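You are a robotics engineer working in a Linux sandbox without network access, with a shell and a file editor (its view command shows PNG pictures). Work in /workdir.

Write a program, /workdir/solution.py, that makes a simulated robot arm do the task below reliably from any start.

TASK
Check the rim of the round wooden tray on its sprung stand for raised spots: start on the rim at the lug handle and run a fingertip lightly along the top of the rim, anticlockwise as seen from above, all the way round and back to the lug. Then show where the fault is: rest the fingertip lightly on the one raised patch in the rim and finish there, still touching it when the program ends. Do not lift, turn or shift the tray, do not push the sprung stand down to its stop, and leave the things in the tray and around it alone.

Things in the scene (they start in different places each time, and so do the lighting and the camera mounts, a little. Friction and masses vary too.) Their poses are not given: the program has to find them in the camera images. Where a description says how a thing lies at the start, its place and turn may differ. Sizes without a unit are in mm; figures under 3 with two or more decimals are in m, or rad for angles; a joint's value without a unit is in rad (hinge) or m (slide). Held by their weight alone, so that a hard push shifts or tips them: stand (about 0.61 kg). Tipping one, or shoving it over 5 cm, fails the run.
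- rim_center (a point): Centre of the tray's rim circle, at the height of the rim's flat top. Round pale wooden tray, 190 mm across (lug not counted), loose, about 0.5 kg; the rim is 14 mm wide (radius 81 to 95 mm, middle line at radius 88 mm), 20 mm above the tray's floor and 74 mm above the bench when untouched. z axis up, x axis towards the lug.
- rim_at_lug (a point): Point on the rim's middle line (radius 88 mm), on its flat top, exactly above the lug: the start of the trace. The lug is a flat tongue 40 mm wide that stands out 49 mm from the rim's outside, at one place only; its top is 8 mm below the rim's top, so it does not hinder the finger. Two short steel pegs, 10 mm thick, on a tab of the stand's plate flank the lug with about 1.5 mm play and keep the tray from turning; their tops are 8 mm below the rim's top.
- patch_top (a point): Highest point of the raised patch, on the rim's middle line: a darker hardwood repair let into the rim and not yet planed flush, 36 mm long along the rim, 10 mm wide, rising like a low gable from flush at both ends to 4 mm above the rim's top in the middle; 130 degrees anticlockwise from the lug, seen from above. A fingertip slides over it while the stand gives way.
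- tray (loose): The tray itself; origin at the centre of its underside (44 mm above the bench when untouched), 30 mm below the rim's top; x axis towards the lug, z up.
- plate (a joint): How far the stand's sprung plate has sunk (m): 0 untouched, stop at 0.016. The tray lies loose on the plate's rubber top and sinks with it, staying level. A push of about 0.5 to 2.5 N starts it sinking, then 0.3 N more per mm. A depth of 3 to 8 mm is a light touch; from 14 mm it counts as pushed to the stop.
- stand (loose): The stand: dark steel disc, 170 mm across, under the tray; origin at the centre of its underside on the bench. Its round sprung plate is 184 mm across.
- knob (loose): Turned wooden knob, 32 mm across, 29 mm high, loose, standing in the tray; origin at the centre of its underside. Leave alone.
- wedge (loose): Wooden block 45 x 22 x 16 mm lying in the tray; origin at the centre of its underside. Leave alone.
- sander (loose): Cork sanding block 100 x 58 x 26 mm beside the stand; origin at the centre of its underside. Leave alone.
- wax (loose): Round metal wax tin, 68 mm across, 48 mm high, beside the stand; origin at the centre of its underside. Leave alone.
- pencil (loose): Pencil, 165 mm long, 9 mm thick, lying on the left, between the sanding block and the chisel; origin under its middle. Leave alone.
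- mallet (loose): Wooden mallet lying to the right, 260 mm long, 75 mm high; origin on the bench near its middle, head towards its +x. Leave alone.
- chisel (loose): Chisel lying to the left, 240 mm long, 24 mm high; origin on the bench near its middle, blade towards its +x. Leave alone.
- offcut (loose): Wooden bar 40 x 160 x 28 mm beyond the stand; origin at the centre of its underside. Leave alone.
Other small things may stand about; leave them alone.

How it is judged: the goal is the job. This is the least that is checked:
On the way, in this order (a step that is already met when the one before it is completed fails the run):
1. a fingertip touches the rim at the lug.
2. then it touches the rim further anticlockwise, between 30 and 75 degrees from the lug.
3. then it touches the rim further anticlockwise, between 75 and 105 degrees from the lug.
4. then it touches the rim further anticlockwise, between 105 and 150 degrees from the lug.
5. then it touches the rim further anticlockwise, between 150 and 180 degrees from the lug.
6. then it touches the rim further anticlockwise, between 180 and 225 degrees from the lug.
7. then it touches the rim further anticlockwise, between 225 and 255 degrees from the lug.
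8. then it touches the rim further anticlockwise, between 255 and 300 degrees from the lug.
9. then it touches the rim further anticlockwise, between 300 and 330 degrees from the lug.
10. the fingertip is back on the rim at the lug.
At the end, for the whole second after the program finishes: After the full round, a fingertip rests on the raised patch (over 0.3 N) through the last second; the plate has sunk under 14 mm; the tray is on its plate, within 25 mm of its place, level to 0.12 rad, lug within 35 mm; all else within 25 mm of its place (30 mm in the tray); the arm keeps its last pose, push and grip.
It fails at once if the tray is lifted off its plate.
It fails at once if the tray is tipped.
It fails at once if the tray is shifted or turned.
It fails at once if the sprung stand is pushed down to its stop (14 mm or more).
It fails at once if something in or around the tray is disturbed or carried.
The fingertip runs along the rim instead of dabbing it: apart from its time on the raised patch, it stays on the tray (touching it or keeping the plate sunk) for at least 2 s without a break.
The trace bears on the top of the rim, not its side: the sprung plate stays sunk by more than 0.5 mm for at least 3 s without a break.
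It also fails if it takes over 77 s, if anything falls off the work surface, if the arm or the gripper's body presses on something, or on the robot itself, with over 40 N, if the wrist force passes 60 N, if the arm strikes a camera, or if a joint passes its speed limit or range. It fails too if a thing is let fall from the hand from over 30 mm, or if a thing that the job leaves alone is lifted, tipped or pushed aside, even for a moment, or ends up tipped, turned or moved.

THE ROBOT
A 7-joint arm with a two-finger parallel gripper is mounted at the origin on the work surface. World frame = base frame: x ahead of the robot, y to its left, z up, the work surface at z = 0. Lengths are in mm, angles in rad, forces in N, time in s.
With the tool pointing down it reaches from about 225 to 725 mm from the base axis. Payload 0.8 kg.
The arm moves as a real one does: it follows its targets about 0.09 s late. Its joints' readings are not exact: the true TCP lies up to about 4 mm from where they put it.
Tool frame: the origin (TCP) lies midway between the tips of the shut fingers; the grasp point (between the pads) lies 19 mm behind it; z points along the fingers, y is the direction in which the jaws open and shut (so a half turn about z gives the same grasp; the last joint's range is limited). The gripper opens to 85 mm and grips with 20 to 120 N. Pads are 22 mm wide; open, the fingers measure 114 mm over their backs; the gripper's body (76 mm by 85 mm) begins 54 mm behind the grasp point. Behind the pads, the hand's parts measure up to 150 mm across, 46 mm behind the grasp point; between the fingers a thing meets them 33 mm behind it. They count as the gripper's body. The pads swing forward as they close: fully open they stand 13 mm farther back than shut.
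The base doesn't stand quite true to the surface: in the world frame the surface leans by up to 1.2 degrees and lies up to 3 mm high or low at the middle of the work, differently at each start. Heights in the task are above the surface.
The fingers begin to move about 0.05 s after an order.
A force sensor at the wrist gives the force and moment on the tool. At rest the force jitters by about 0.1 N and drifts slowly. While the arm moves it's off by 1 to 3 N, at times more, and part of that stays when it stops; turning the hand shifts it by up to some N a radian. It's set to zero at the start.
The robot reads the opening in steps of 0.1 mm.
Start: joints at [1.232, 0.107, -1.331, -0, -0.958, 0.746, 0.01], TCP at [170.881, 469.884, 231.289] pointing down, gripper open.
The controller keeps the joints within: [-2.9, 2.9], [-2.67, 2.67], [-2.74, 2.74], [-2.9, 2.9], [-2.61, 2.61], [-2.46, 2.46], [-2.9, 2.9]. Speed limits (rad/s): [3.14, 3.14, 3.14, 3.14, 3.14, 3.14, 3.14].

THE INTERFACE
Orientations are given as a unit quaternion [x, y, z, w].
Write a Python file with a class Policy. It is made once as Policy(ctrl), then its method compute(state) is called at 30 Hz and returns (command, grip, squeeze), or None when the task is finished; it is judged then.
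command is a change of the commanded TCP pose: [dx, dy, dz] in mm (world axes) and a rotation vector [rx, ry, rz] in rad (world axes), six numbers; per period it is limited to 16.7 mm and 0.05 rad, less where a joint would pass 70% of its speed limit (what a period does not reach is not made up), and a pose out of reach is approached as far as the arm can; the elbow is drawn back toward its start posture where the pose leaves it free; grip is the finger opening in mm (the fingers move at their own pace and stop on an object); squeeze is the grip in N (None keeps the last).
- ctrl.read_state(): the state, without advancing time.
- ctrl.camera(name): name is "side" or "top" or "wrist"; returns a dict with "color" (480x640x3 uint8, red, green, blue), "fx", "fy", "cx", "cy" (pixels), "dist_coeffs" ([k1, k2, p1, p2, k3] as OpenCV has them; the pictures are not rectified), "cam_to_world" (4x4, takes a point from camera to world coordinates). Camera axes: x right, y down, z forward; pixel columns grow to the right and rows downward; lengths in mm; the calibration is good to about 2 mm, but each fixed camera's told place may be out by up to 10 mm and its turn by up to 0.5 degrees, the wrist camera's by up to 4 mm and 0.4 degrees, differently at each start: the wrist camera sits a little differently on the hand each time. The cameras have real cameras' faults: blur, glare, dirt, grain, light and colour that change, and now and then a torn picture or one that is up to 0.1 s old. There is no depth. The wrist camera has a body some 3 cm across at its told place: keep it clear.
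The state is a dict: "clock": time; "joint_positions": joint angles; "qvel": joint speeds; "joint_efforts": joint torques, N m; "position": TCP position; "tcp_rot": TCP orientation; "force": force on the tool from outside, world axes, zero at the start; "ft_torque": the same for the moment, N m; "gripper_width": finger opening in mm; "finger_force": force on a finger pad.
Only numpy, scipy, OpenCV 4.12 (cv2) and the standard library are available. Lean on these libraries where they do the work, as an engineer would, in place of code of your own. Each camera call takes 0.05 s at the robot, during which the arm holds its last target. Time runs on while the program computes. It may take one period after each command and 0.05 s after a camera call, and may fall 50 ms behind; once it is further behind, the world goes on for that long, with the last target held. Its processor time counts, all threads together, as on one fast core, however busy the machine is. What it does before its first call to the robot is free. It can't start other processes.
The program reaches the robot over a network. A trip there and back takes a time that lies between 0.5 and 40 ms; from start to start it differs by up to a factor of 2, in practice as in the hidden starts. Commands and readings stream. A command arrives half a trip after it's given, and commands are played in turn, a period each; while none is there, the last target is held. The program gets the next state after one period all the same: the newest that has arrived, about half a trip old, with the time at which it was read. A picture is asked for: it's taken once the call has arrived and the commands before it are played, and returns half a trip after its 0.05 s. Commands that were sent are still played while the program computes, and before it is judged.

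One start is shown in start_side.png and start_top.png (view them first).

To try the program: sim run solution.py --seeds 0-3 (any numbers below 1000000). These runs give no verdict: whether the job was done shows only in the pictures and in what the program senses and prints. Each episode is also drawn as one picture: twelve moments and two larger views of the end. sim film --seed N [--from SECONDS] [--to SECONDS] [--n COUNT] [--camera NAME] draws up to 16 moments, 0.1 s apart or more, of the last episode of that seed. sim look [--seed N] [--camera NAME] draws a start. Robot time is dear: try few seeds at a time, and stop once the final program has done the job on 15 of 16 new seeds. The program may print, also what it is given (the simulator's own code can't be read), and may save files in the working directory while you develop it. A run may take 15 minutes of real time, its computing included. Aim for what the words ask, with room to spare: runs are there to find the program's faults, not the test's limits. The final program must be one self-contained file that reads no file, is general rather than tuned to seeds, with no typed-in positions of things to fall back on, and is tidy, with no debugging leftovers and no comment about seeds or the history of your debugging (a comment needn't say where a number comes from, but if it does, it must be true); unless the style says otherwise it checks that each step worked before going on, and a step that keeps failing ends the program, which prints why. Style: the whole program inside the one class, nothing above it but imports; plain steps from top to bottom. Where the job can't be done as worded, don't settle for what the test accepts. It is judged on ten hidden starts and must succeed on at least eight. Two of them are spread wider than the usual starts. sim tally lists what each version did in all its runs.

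View /workdir/start_side.png

View /workdir/start_top.png

```bash
cd /workdir; ls -la; sim --help; sim run --help; sim look --help; sim film --help; nproc; python3 -c "import cv2,scipy,matplotlib;print(cv2.__version__)"
```

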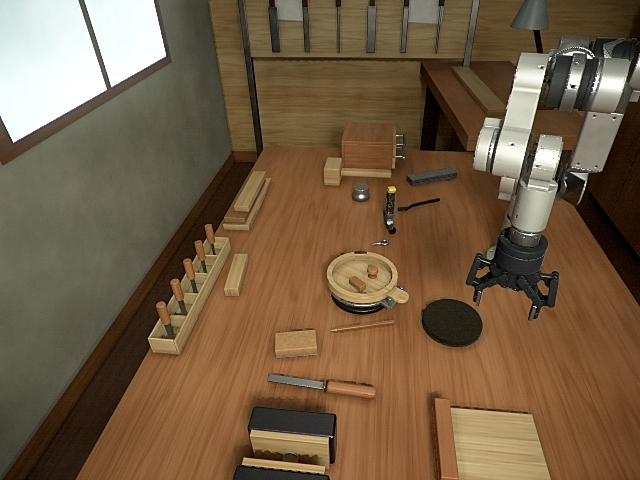

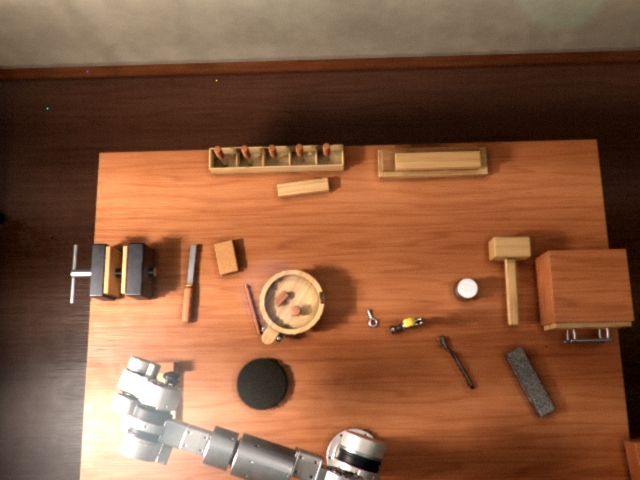

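```text
total 872
drwxr-xr-x  3 agent agent   4096 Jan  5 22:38 .
drwxr-xr-x 23 root  root    4096 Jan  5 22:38 ..
drwxr-xr-x  2 agent agent   4096 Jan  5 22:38 pics
-rw-r--r--  1 agent agent 462744 Jan  1  1970 start_side.png
-rw-r--r--  1 agent agent 417108 Jan  1  1970 start_top.png
usage: sim [-h] {run,look,film,tally} ...

positional arguments:
  {run,look,film,tally}

options:
  -h, --help            show this help message and exit
usage: sim run [-h] [--seeds SEEDS] [--film] program

positional arguments:
  program

options:
  -h, --help     show this help message and exit
  --seeds SEEDS
  --film
usage: sim look [-h] [--seed SEED] [--camera CAMERA]

options:
  -h, --help       show this help message and exit
  --seed SEED
  --camera CAMERA
usage: sim film [-h] [--seed SEED] [--from START] [--to STOP] [--n N]
                [--camera CAMERA]

options:
  -h, --help       show this help message and exit
  --seed SEED
  --from START
  --to STOP
  --n N
  --camera CAMERA
4
Traceback (most recent call last):
  File "<string>", line 1, in <module>
    import cv2,scipy,matplotlib;print(cv2.__version__)
    ^^^^^^^^^^^^^^^^^^^^^^^^^^^
ModuleNotFoundError: No module named 'matplotlib'
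```

```bash
cd /workdir; sim tally; for s in 1 2 3 4 5 6; do sim look --seed $s --camera top; done; sim look --seed 1 --camera wrist; ls -la . pics
```

```text
no runs yet
picture: /workdir/pics/look_1.png
picture: /workdir/pics/look_2.png
picture: /workdir/pics/look_3.png
picture: /workdir/pics/look_4.png
picture: /workdir/pics/look_5.png
picture: /workdir/pics/look_6.png
picture: /workdir/pics/look_7.png
.:
total 872
drwxr-xr-x  3 agent agent   4096 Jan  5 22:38 .
drwxr-xr-x 23 root  root    4096 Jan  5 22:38 ..
drwxr-xr-x  2 agent agent   4096 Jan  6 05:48 pics
-rw-r--r--  1 agent agent 462744 Jan  1  1970 start_side.png
-rw-r--r--  1 agent agent 417108 Jan  1  1970 start_top.png

pics:
total 2976
drwxr-xr-x 2 agent agent   4096 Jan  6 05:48 .
drwxr-xr-x 3 agent agent   4096 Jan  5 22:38 ..
-rw-r--r-- 1 agent agent 428438 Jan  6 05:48 look_1.png
-rw-r--r-- 1 agent agent 434351 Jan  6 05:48 look_2.png
-rw-r--r-- 1 agent agent 423190 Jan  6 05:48 look_3.png
-rw-r--r-- 1 agent agent 353530 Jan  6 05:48 look_4.png
-rw-r--r-- 1 agent agent 420578 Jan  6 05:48 look_5.png
-rw-r--r-- 1 agent agent 461568 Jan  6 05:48 look_6.png
-rw-r--r-- 1 agent agent 500329 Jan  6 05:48 look_7.png
```

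```bash
cd /workdir; python3 -c "
import cv2,numpy as np
I=[cv2.imread(f'pics/look_{i}.png') for i in range(1,7)]
print(I[0].shape)
cv2.imwrite('m.png',np.vstack([np.hstack(I[:3]),np.hstack(I[3:])]))"
```

View /workdir/m.png

View /workdir/pics/look_7.png

```text
(480, 640, 3)
```

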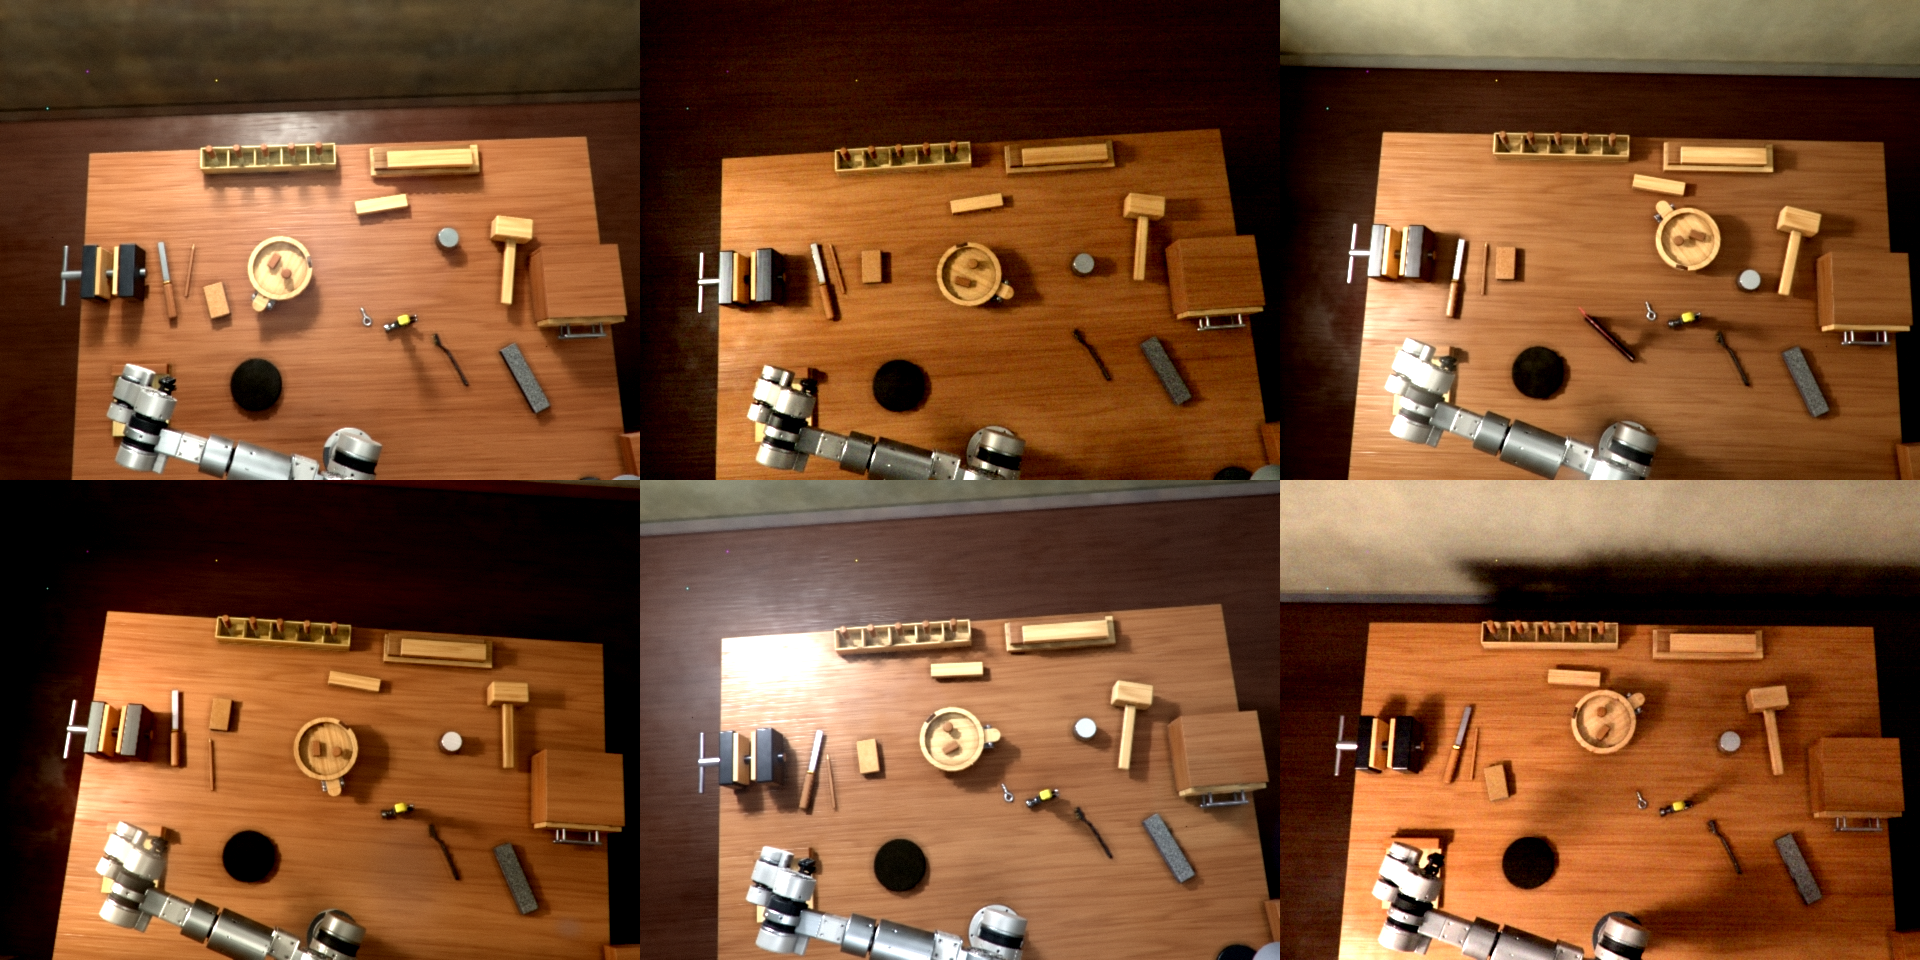

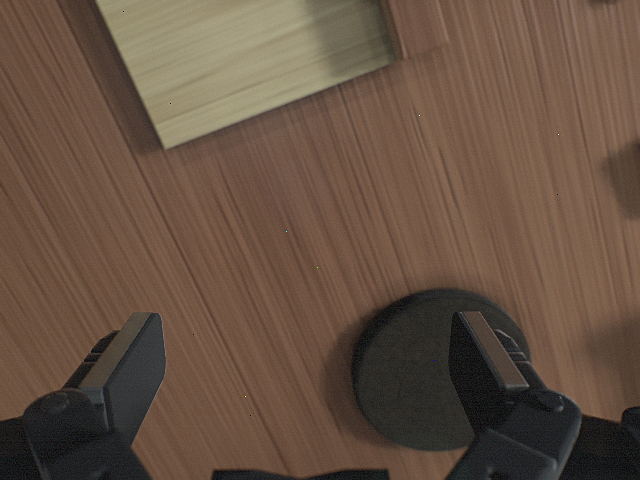

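```bash
cd /workdir; mkdir -p d; cat > grab.py <<'E'
import numpy as np, pickle, time
class Policy:
    def __init__(s, ctrl): s.c=ctrl
    def compute(s, st):
        d={n:s.c.camera(n) for n in ('top','side','wrist')}; d['st']=st
        pickle.dump(d,open('/workdir/d/g_%d.pkl'%(int(d['top']['color'].sum())),'wb'))
        np.set_printoptions(precision=3,suppress=True)
        print(st, d['top']['color'].sum())
        for n in ('top','side','wrist'): print(n,{k:v for k,v in d[n].items() if k!='color'})
        return None
E
sim run grab.py --seeds 1-6 | cut -c1-600 | head -70; ls d
```

```text
seed 1: ran (1.45 s)
  peaks (forces smoothed over 0.04 s; joint_speed as a share of its limit): {'wrist_N': 0.17, 'joint_speed': 0.0}
  printed:
    {'clock': 0.0, 'joint_positions': array([ 1.232,  0.107, -1.343,  0.001, -0.961,  0.746,  0.01 ]), 'qvel': array([ 0.002, -0.001,  0.002,  0.003,  0.002,  0.   ,  0.001]), 'joint_efforts': array([ -0.478, -28.118,  21.623,  -0.702,   1.846,   0.086,   0.063]), 'position': array([168.55 , 464.969, 225.405]), 'tcp_rot': array([ 0.819,  0.574, -0.007,  0.004]), 'force': array([0., 0., 0.]), 'ft_torque': array([ 0.005, -0.011,  0.003]), 'finger_force': 0.0, 'gripper_width': 85.41} 84044891
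    top {'fx': 605.0666666666666, 'fy': 605.0666666666666, 'cx': 336.3, 'cy': 253.76666666666665, 'dist_coeffs': array([-0.002,  0.   ,  0.   ,  0.   ,  0.   ]), 'cam_to_world': array([[  -0.034,   -0.981,    0.189,  234.941],
           [  -0.999,    0.035,    0.004,   28.838],
           [  -0.01 ,   -0.189,   -0.982, 1826.152],
           [   0.   ,    0.   ,    0.   ,    1.   ]])}
    side {'fx': 431.4, 'fy': 430.9333333333333, 'cx': 329.1466666666667, 'cy': 240.1, 'dist_coeffs': array([-0.055,  0.064,  0.   , -0.   , -0.021]), 'cam_to_world': array([[  -0.992,   -0.072,    0.103,  444.278],
           [  -0.125,    0.565,   -0.816, 1070.372],
           [   0.   ,   -0.822,   -0.569,  802.524],
           [   0.   ,    0.   ,    0.   ,    1.   ]])}
    wrist {'fx': 489.59, 'fy': 489.59, 'cx': 316.41, 'cy': 217.19, 'dist_coeffs': array([0., 0., 0., 0., 0.]), 'cam_to_world': array([[  0.94 ,  -0.323,  -0.109, 197.256],
           [ -0.341,  -0.892,  -0.296, 540.074],
           [ -0.002,   0.316,  -0.949, 365.486],
           [  0.   ,   0.   ,   0.   ,   1.   ]])}
seed 2: ran (1.45 s)
  peaks (forces smoothed over 0.04 s; joint_speed as a share of its limit): {'wrist_N': 0.61, 'joint_speed': 0.01}
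  printed:
    {'clock': 0.0, 'joint_positions': array([ 1.232,  0.116, -1.342,  0.001, -0.961,  0.746,  0.01 ]), 'qvel': array([ 0.004, -0.02 ,  0.021, -0.001,  0.009, -0.004,  0.001]), 'joint_efforts': array([ -0.051, -25.794,  21.3  ,  -0.783,   1.72 ,   0.149,  -0.011]), 'position': array([168.54 , 464.722, 221.041]), 'tcp_rot': array([ 0.819,  0.574, -0.01 ,  0.006]), 'force': array([0., 0., 0.]), 'ft_torque': array([ 0.001,  0.006, -0.004]), 'finger_force': 0.0, 'gripper_width': 85.41} 50887015
    top {'fx': 605.0666666666666, 'fy': 605.0666666666666, 'cx': 336.3, 'cy': 253.76666666666665, 'dist_coeffs': array([-0.002,  0.   ,  0.   ,  0.   ,  0.   ]), 'cam_to_world': array([[  -0.067,   -0.976,    0.209,  213.232],
           [  -0.998,    0.068,   -0.001,   16.496],
           [  -0.013,   -0.209,   -0.978, 1828.472],
           [   0.   ,    0.   ,    0.   ,    1.   ]])}
    side {'fx': 431.4, 'fy': 430.9333333333333, 'cx': 329.1466666666667, 'cy': 240.1, 'dist_coeffs': array([-0.055,  0.064,  0.   , -0.   , -0.021]), 'cam_to_world': array([[  -0.987,   -0.089,    0.133,  425.458],
           [  -0.16 ,    0.578,   -0.801, 1064.363],
           [  -0.005,   -0.811,   -0.584,  837.478],
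           [   0.   ,    0.   ,    0.   ,    1.   ]])}
    wrist {'fx': 489.59, 'fy': 489.59, 'cx': 316.41, 'cy': 217.19, 'dist_coeffs': array([0., 0., 0., 0., 0.]), 'cam_to_world': array([[  0.94 ,  -0.322,  -0.112, 197.656],
           [ -0.341,  -0.889,  -0.304, 540.843],
           [ -0.001,   0.324,  -0.946, 360.1  ],
           [  0.   ,   0.   ,   0.   ,   1.   ]])}
seed 3: ran (1.45 s)
  peaks (forces smoothed over 0.04 s; joint_speed as a share of its limit): {'wrist_N': 0.09, 'joint_speed': 0.0}
  printed:
    {'clock': 0.0, 'joint_positions': array([ 1.232,  0.107, -1.343,  0.001, -0.961,  0.746,  0.01 ]), 'qvel': array([ 0.002, -0.   ,  0.001,  0.   ,  0.   , -0.002,  0.   ]), 'joint_efforts': array([  0.465, -28.711,  21.512,  -0.799,   1.724,   0.165,   0.078]), 'position': array([168.771, 465.027, 225.428]), 'tcp_rot': array([ 0.819,  0.574, -0.006,  0.004]), 'force': array([0., 0., 0.]), 'ft_torque': array([-0.003, -0.005, -0.007]), 'finger_force': 0.0, 'gripper_width': 85.41} 81099639
    top {'fx': 605.0666666666666, 'fy': 605.0666666666666, 'cx': 336.3, 'cy': 253.76666666666665, 'dist_coeffs': array([-0.002,  0.   ,  0.   ,  0.   ,  0.   ]), 'cam_to_world': array([[   0.023,   -0.979,    0.203,  195.984],
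           [  -1.   ,   -0.022,    0.009,   14.819],
           [  -0.004,   -0.203,   -0.979, 1820.814],
           [   0.   ,    0.   ,    0.   ,    1.   ]])}
    side {'fx': 431.4, 'fy': 430.9333333333333, 'cx': 329.1466666666667, 'cy': 240.1, 'dist_coeffs': array([-0.055,  0.064,  0.   , -0.   , -0.021]), 'cam_to_world': array([[  -0.989,   -0.069,    0.131,  395.099],
           [  -0.147,    0.536,   -0.831, 1078.725],
           [  -0.013,   -0.841,   -0.541,  789.66 ],
           [   0.   ,    0.   ,    0.   ,    1.   ]])}
    wrist {'fx': 489.59, 'fy': 489.59, 'cx': 316.41, 'cy': 217.19, 'dist_coeffs': array([0., 0., 0., 0., 0.]), 'cam_to_world': array([[  0.94 ,  -0.323,  -0.109, 197.575],
           [ -0.341,  -0.892,  -0.296, 540.036],
           [ -0.001,   0.315,  -0.949, 365.538],
           [  0.   ,   0.   ,   0.   ,   1.   ]])}
seed 4: ran (1.45 s)
  peaks (forces smoothed over 0.04 s; joint_speed as a share of its limit): {'wrist_N': 0.25, 'joint_speed': 0.0}
  printed:
    {'clock': 0.0, 'joint_positions': array([ 1.232,  0.116, -1.331,  0.001, -0.961,  0.746,  0.01 ]), 'qvel': array([ 0.002, -0.003,  0.002,  0.002, -0.   ,  0.001,  0.   ]), 'joint_efforts': array([ -0.335, -25.03 ,  24.56 ,  -0.76 ,   1.951,   0.143,  -0.028]), 'position': array([169.741, 468.228, 226.368]), 'tcp_rot': array([ 0.819,  0.574, -0.006,  0.003]), 'force': array([0., 0., 0.]), 'ft_torque': array([ 0.013, -0.009,  0.014]), 'finger_force': 0.0, 'gripper_width': 85.41} 56004501
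    top {'fx': 605.0666666666666, 'fy': 605.0666666666666, 'cx': 336.3, 'cy': 253.76666666666665, 'dist_coeffs': array([-0.002,  0.   ,  0.   ,  0.   ,  0.   ]), 'cam_to_world': array([[   0.061,   -0.979,    0.194,  228.062],
           [  -0.998,   -0.061,    0.006,   19.596],
           [   0.006,   -0.194,   -0.981, 1829.269],
           [   0.   ,    0.   ,    0.   ,    1.   ]])}
    side {'fx': 431.4, 'fy': 430.9333333333333, 'cx': 329.1466666666667, 'cy': 240.1, 'dist_coeffs': array([-0.055,  0.064,  0.   , -0.   , -0.021]), 'cam_to_world': array([[  -0.993,   -0.081,    0.081,  456.05 ],
           [  -0.112,    0.571,   -0.813, 1043.857],
           [   0.02 ,   -0.817,   -0.577,  817.038],
           [   0.   ,    0.   ,    0.   ,    1.   ]])}
    wrist {'fx': 489.59, 'fy': 489.59, 'cx': 316.41, 'cy': 217.19, 'dist_coeffs': array([0., 0., 0., 0., 0.]), 'cam_to_world': array([[  0.94 ,  -0.323,  -0.108, 198.353],
           [ -0.341,  -0.893,  -0.294, 543.095],
           [ -0.002,   0.313,  -0.95 , 366.718],
           [  0.   ,   0.   ,   0.   ,   1.   ]])}
seed 5: ran (1.45 s)
  peaks (forces smoothed over 0.04 s; joint_speed as a share of its limit): {'wrist_N': 0.14, 'joint_speed': 0.0}
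  printed:
    {'clock': 0.0, 'joint_positions': array([ 1.232,  0.107, -1.331,  0.001, -0.961,  0.746,  0.01 ]), 'qvel': array([ 0.002, -0.001,  0.   ,  0.002,  0.001, -0.001, -0.001]), 'joint_efforts': array([ -0.109, -28.633,  24.497,  -0.881,   1.856,   0.093,   0.093]), 'position': array([169.991, 468.85 , 230.97 ]), 'tcp_rot': array([ 0.819,  0.574, -0.002,  0.   ]), 'force': array([0., 0., 0.]), 'ft_torque': array([-0.001,  0.003,  0.005]), 'finger_force': 0.0, 'gripper_width': 85.41} 99256219
    top {'fx': 605.0666666666666, 'fy': 605.0666666666666, 'cx': 336.3, 'cy': 253.76666666666665, 'dist_coeffs': array([-0.002,  0.   ,  0.   ,  0.   ,  0.   ]), 'cam_to_world': array([[  -0.079,   -0.977,    0.198,  217.434],
           [  -0.997,    0.082,    0.004,    6.258],
g_50887015.pkl
g_56004501.pkl
g_81099639.pkl
g_84044891.pkl
g_84081529.pkl
g_99256219.pkl
```

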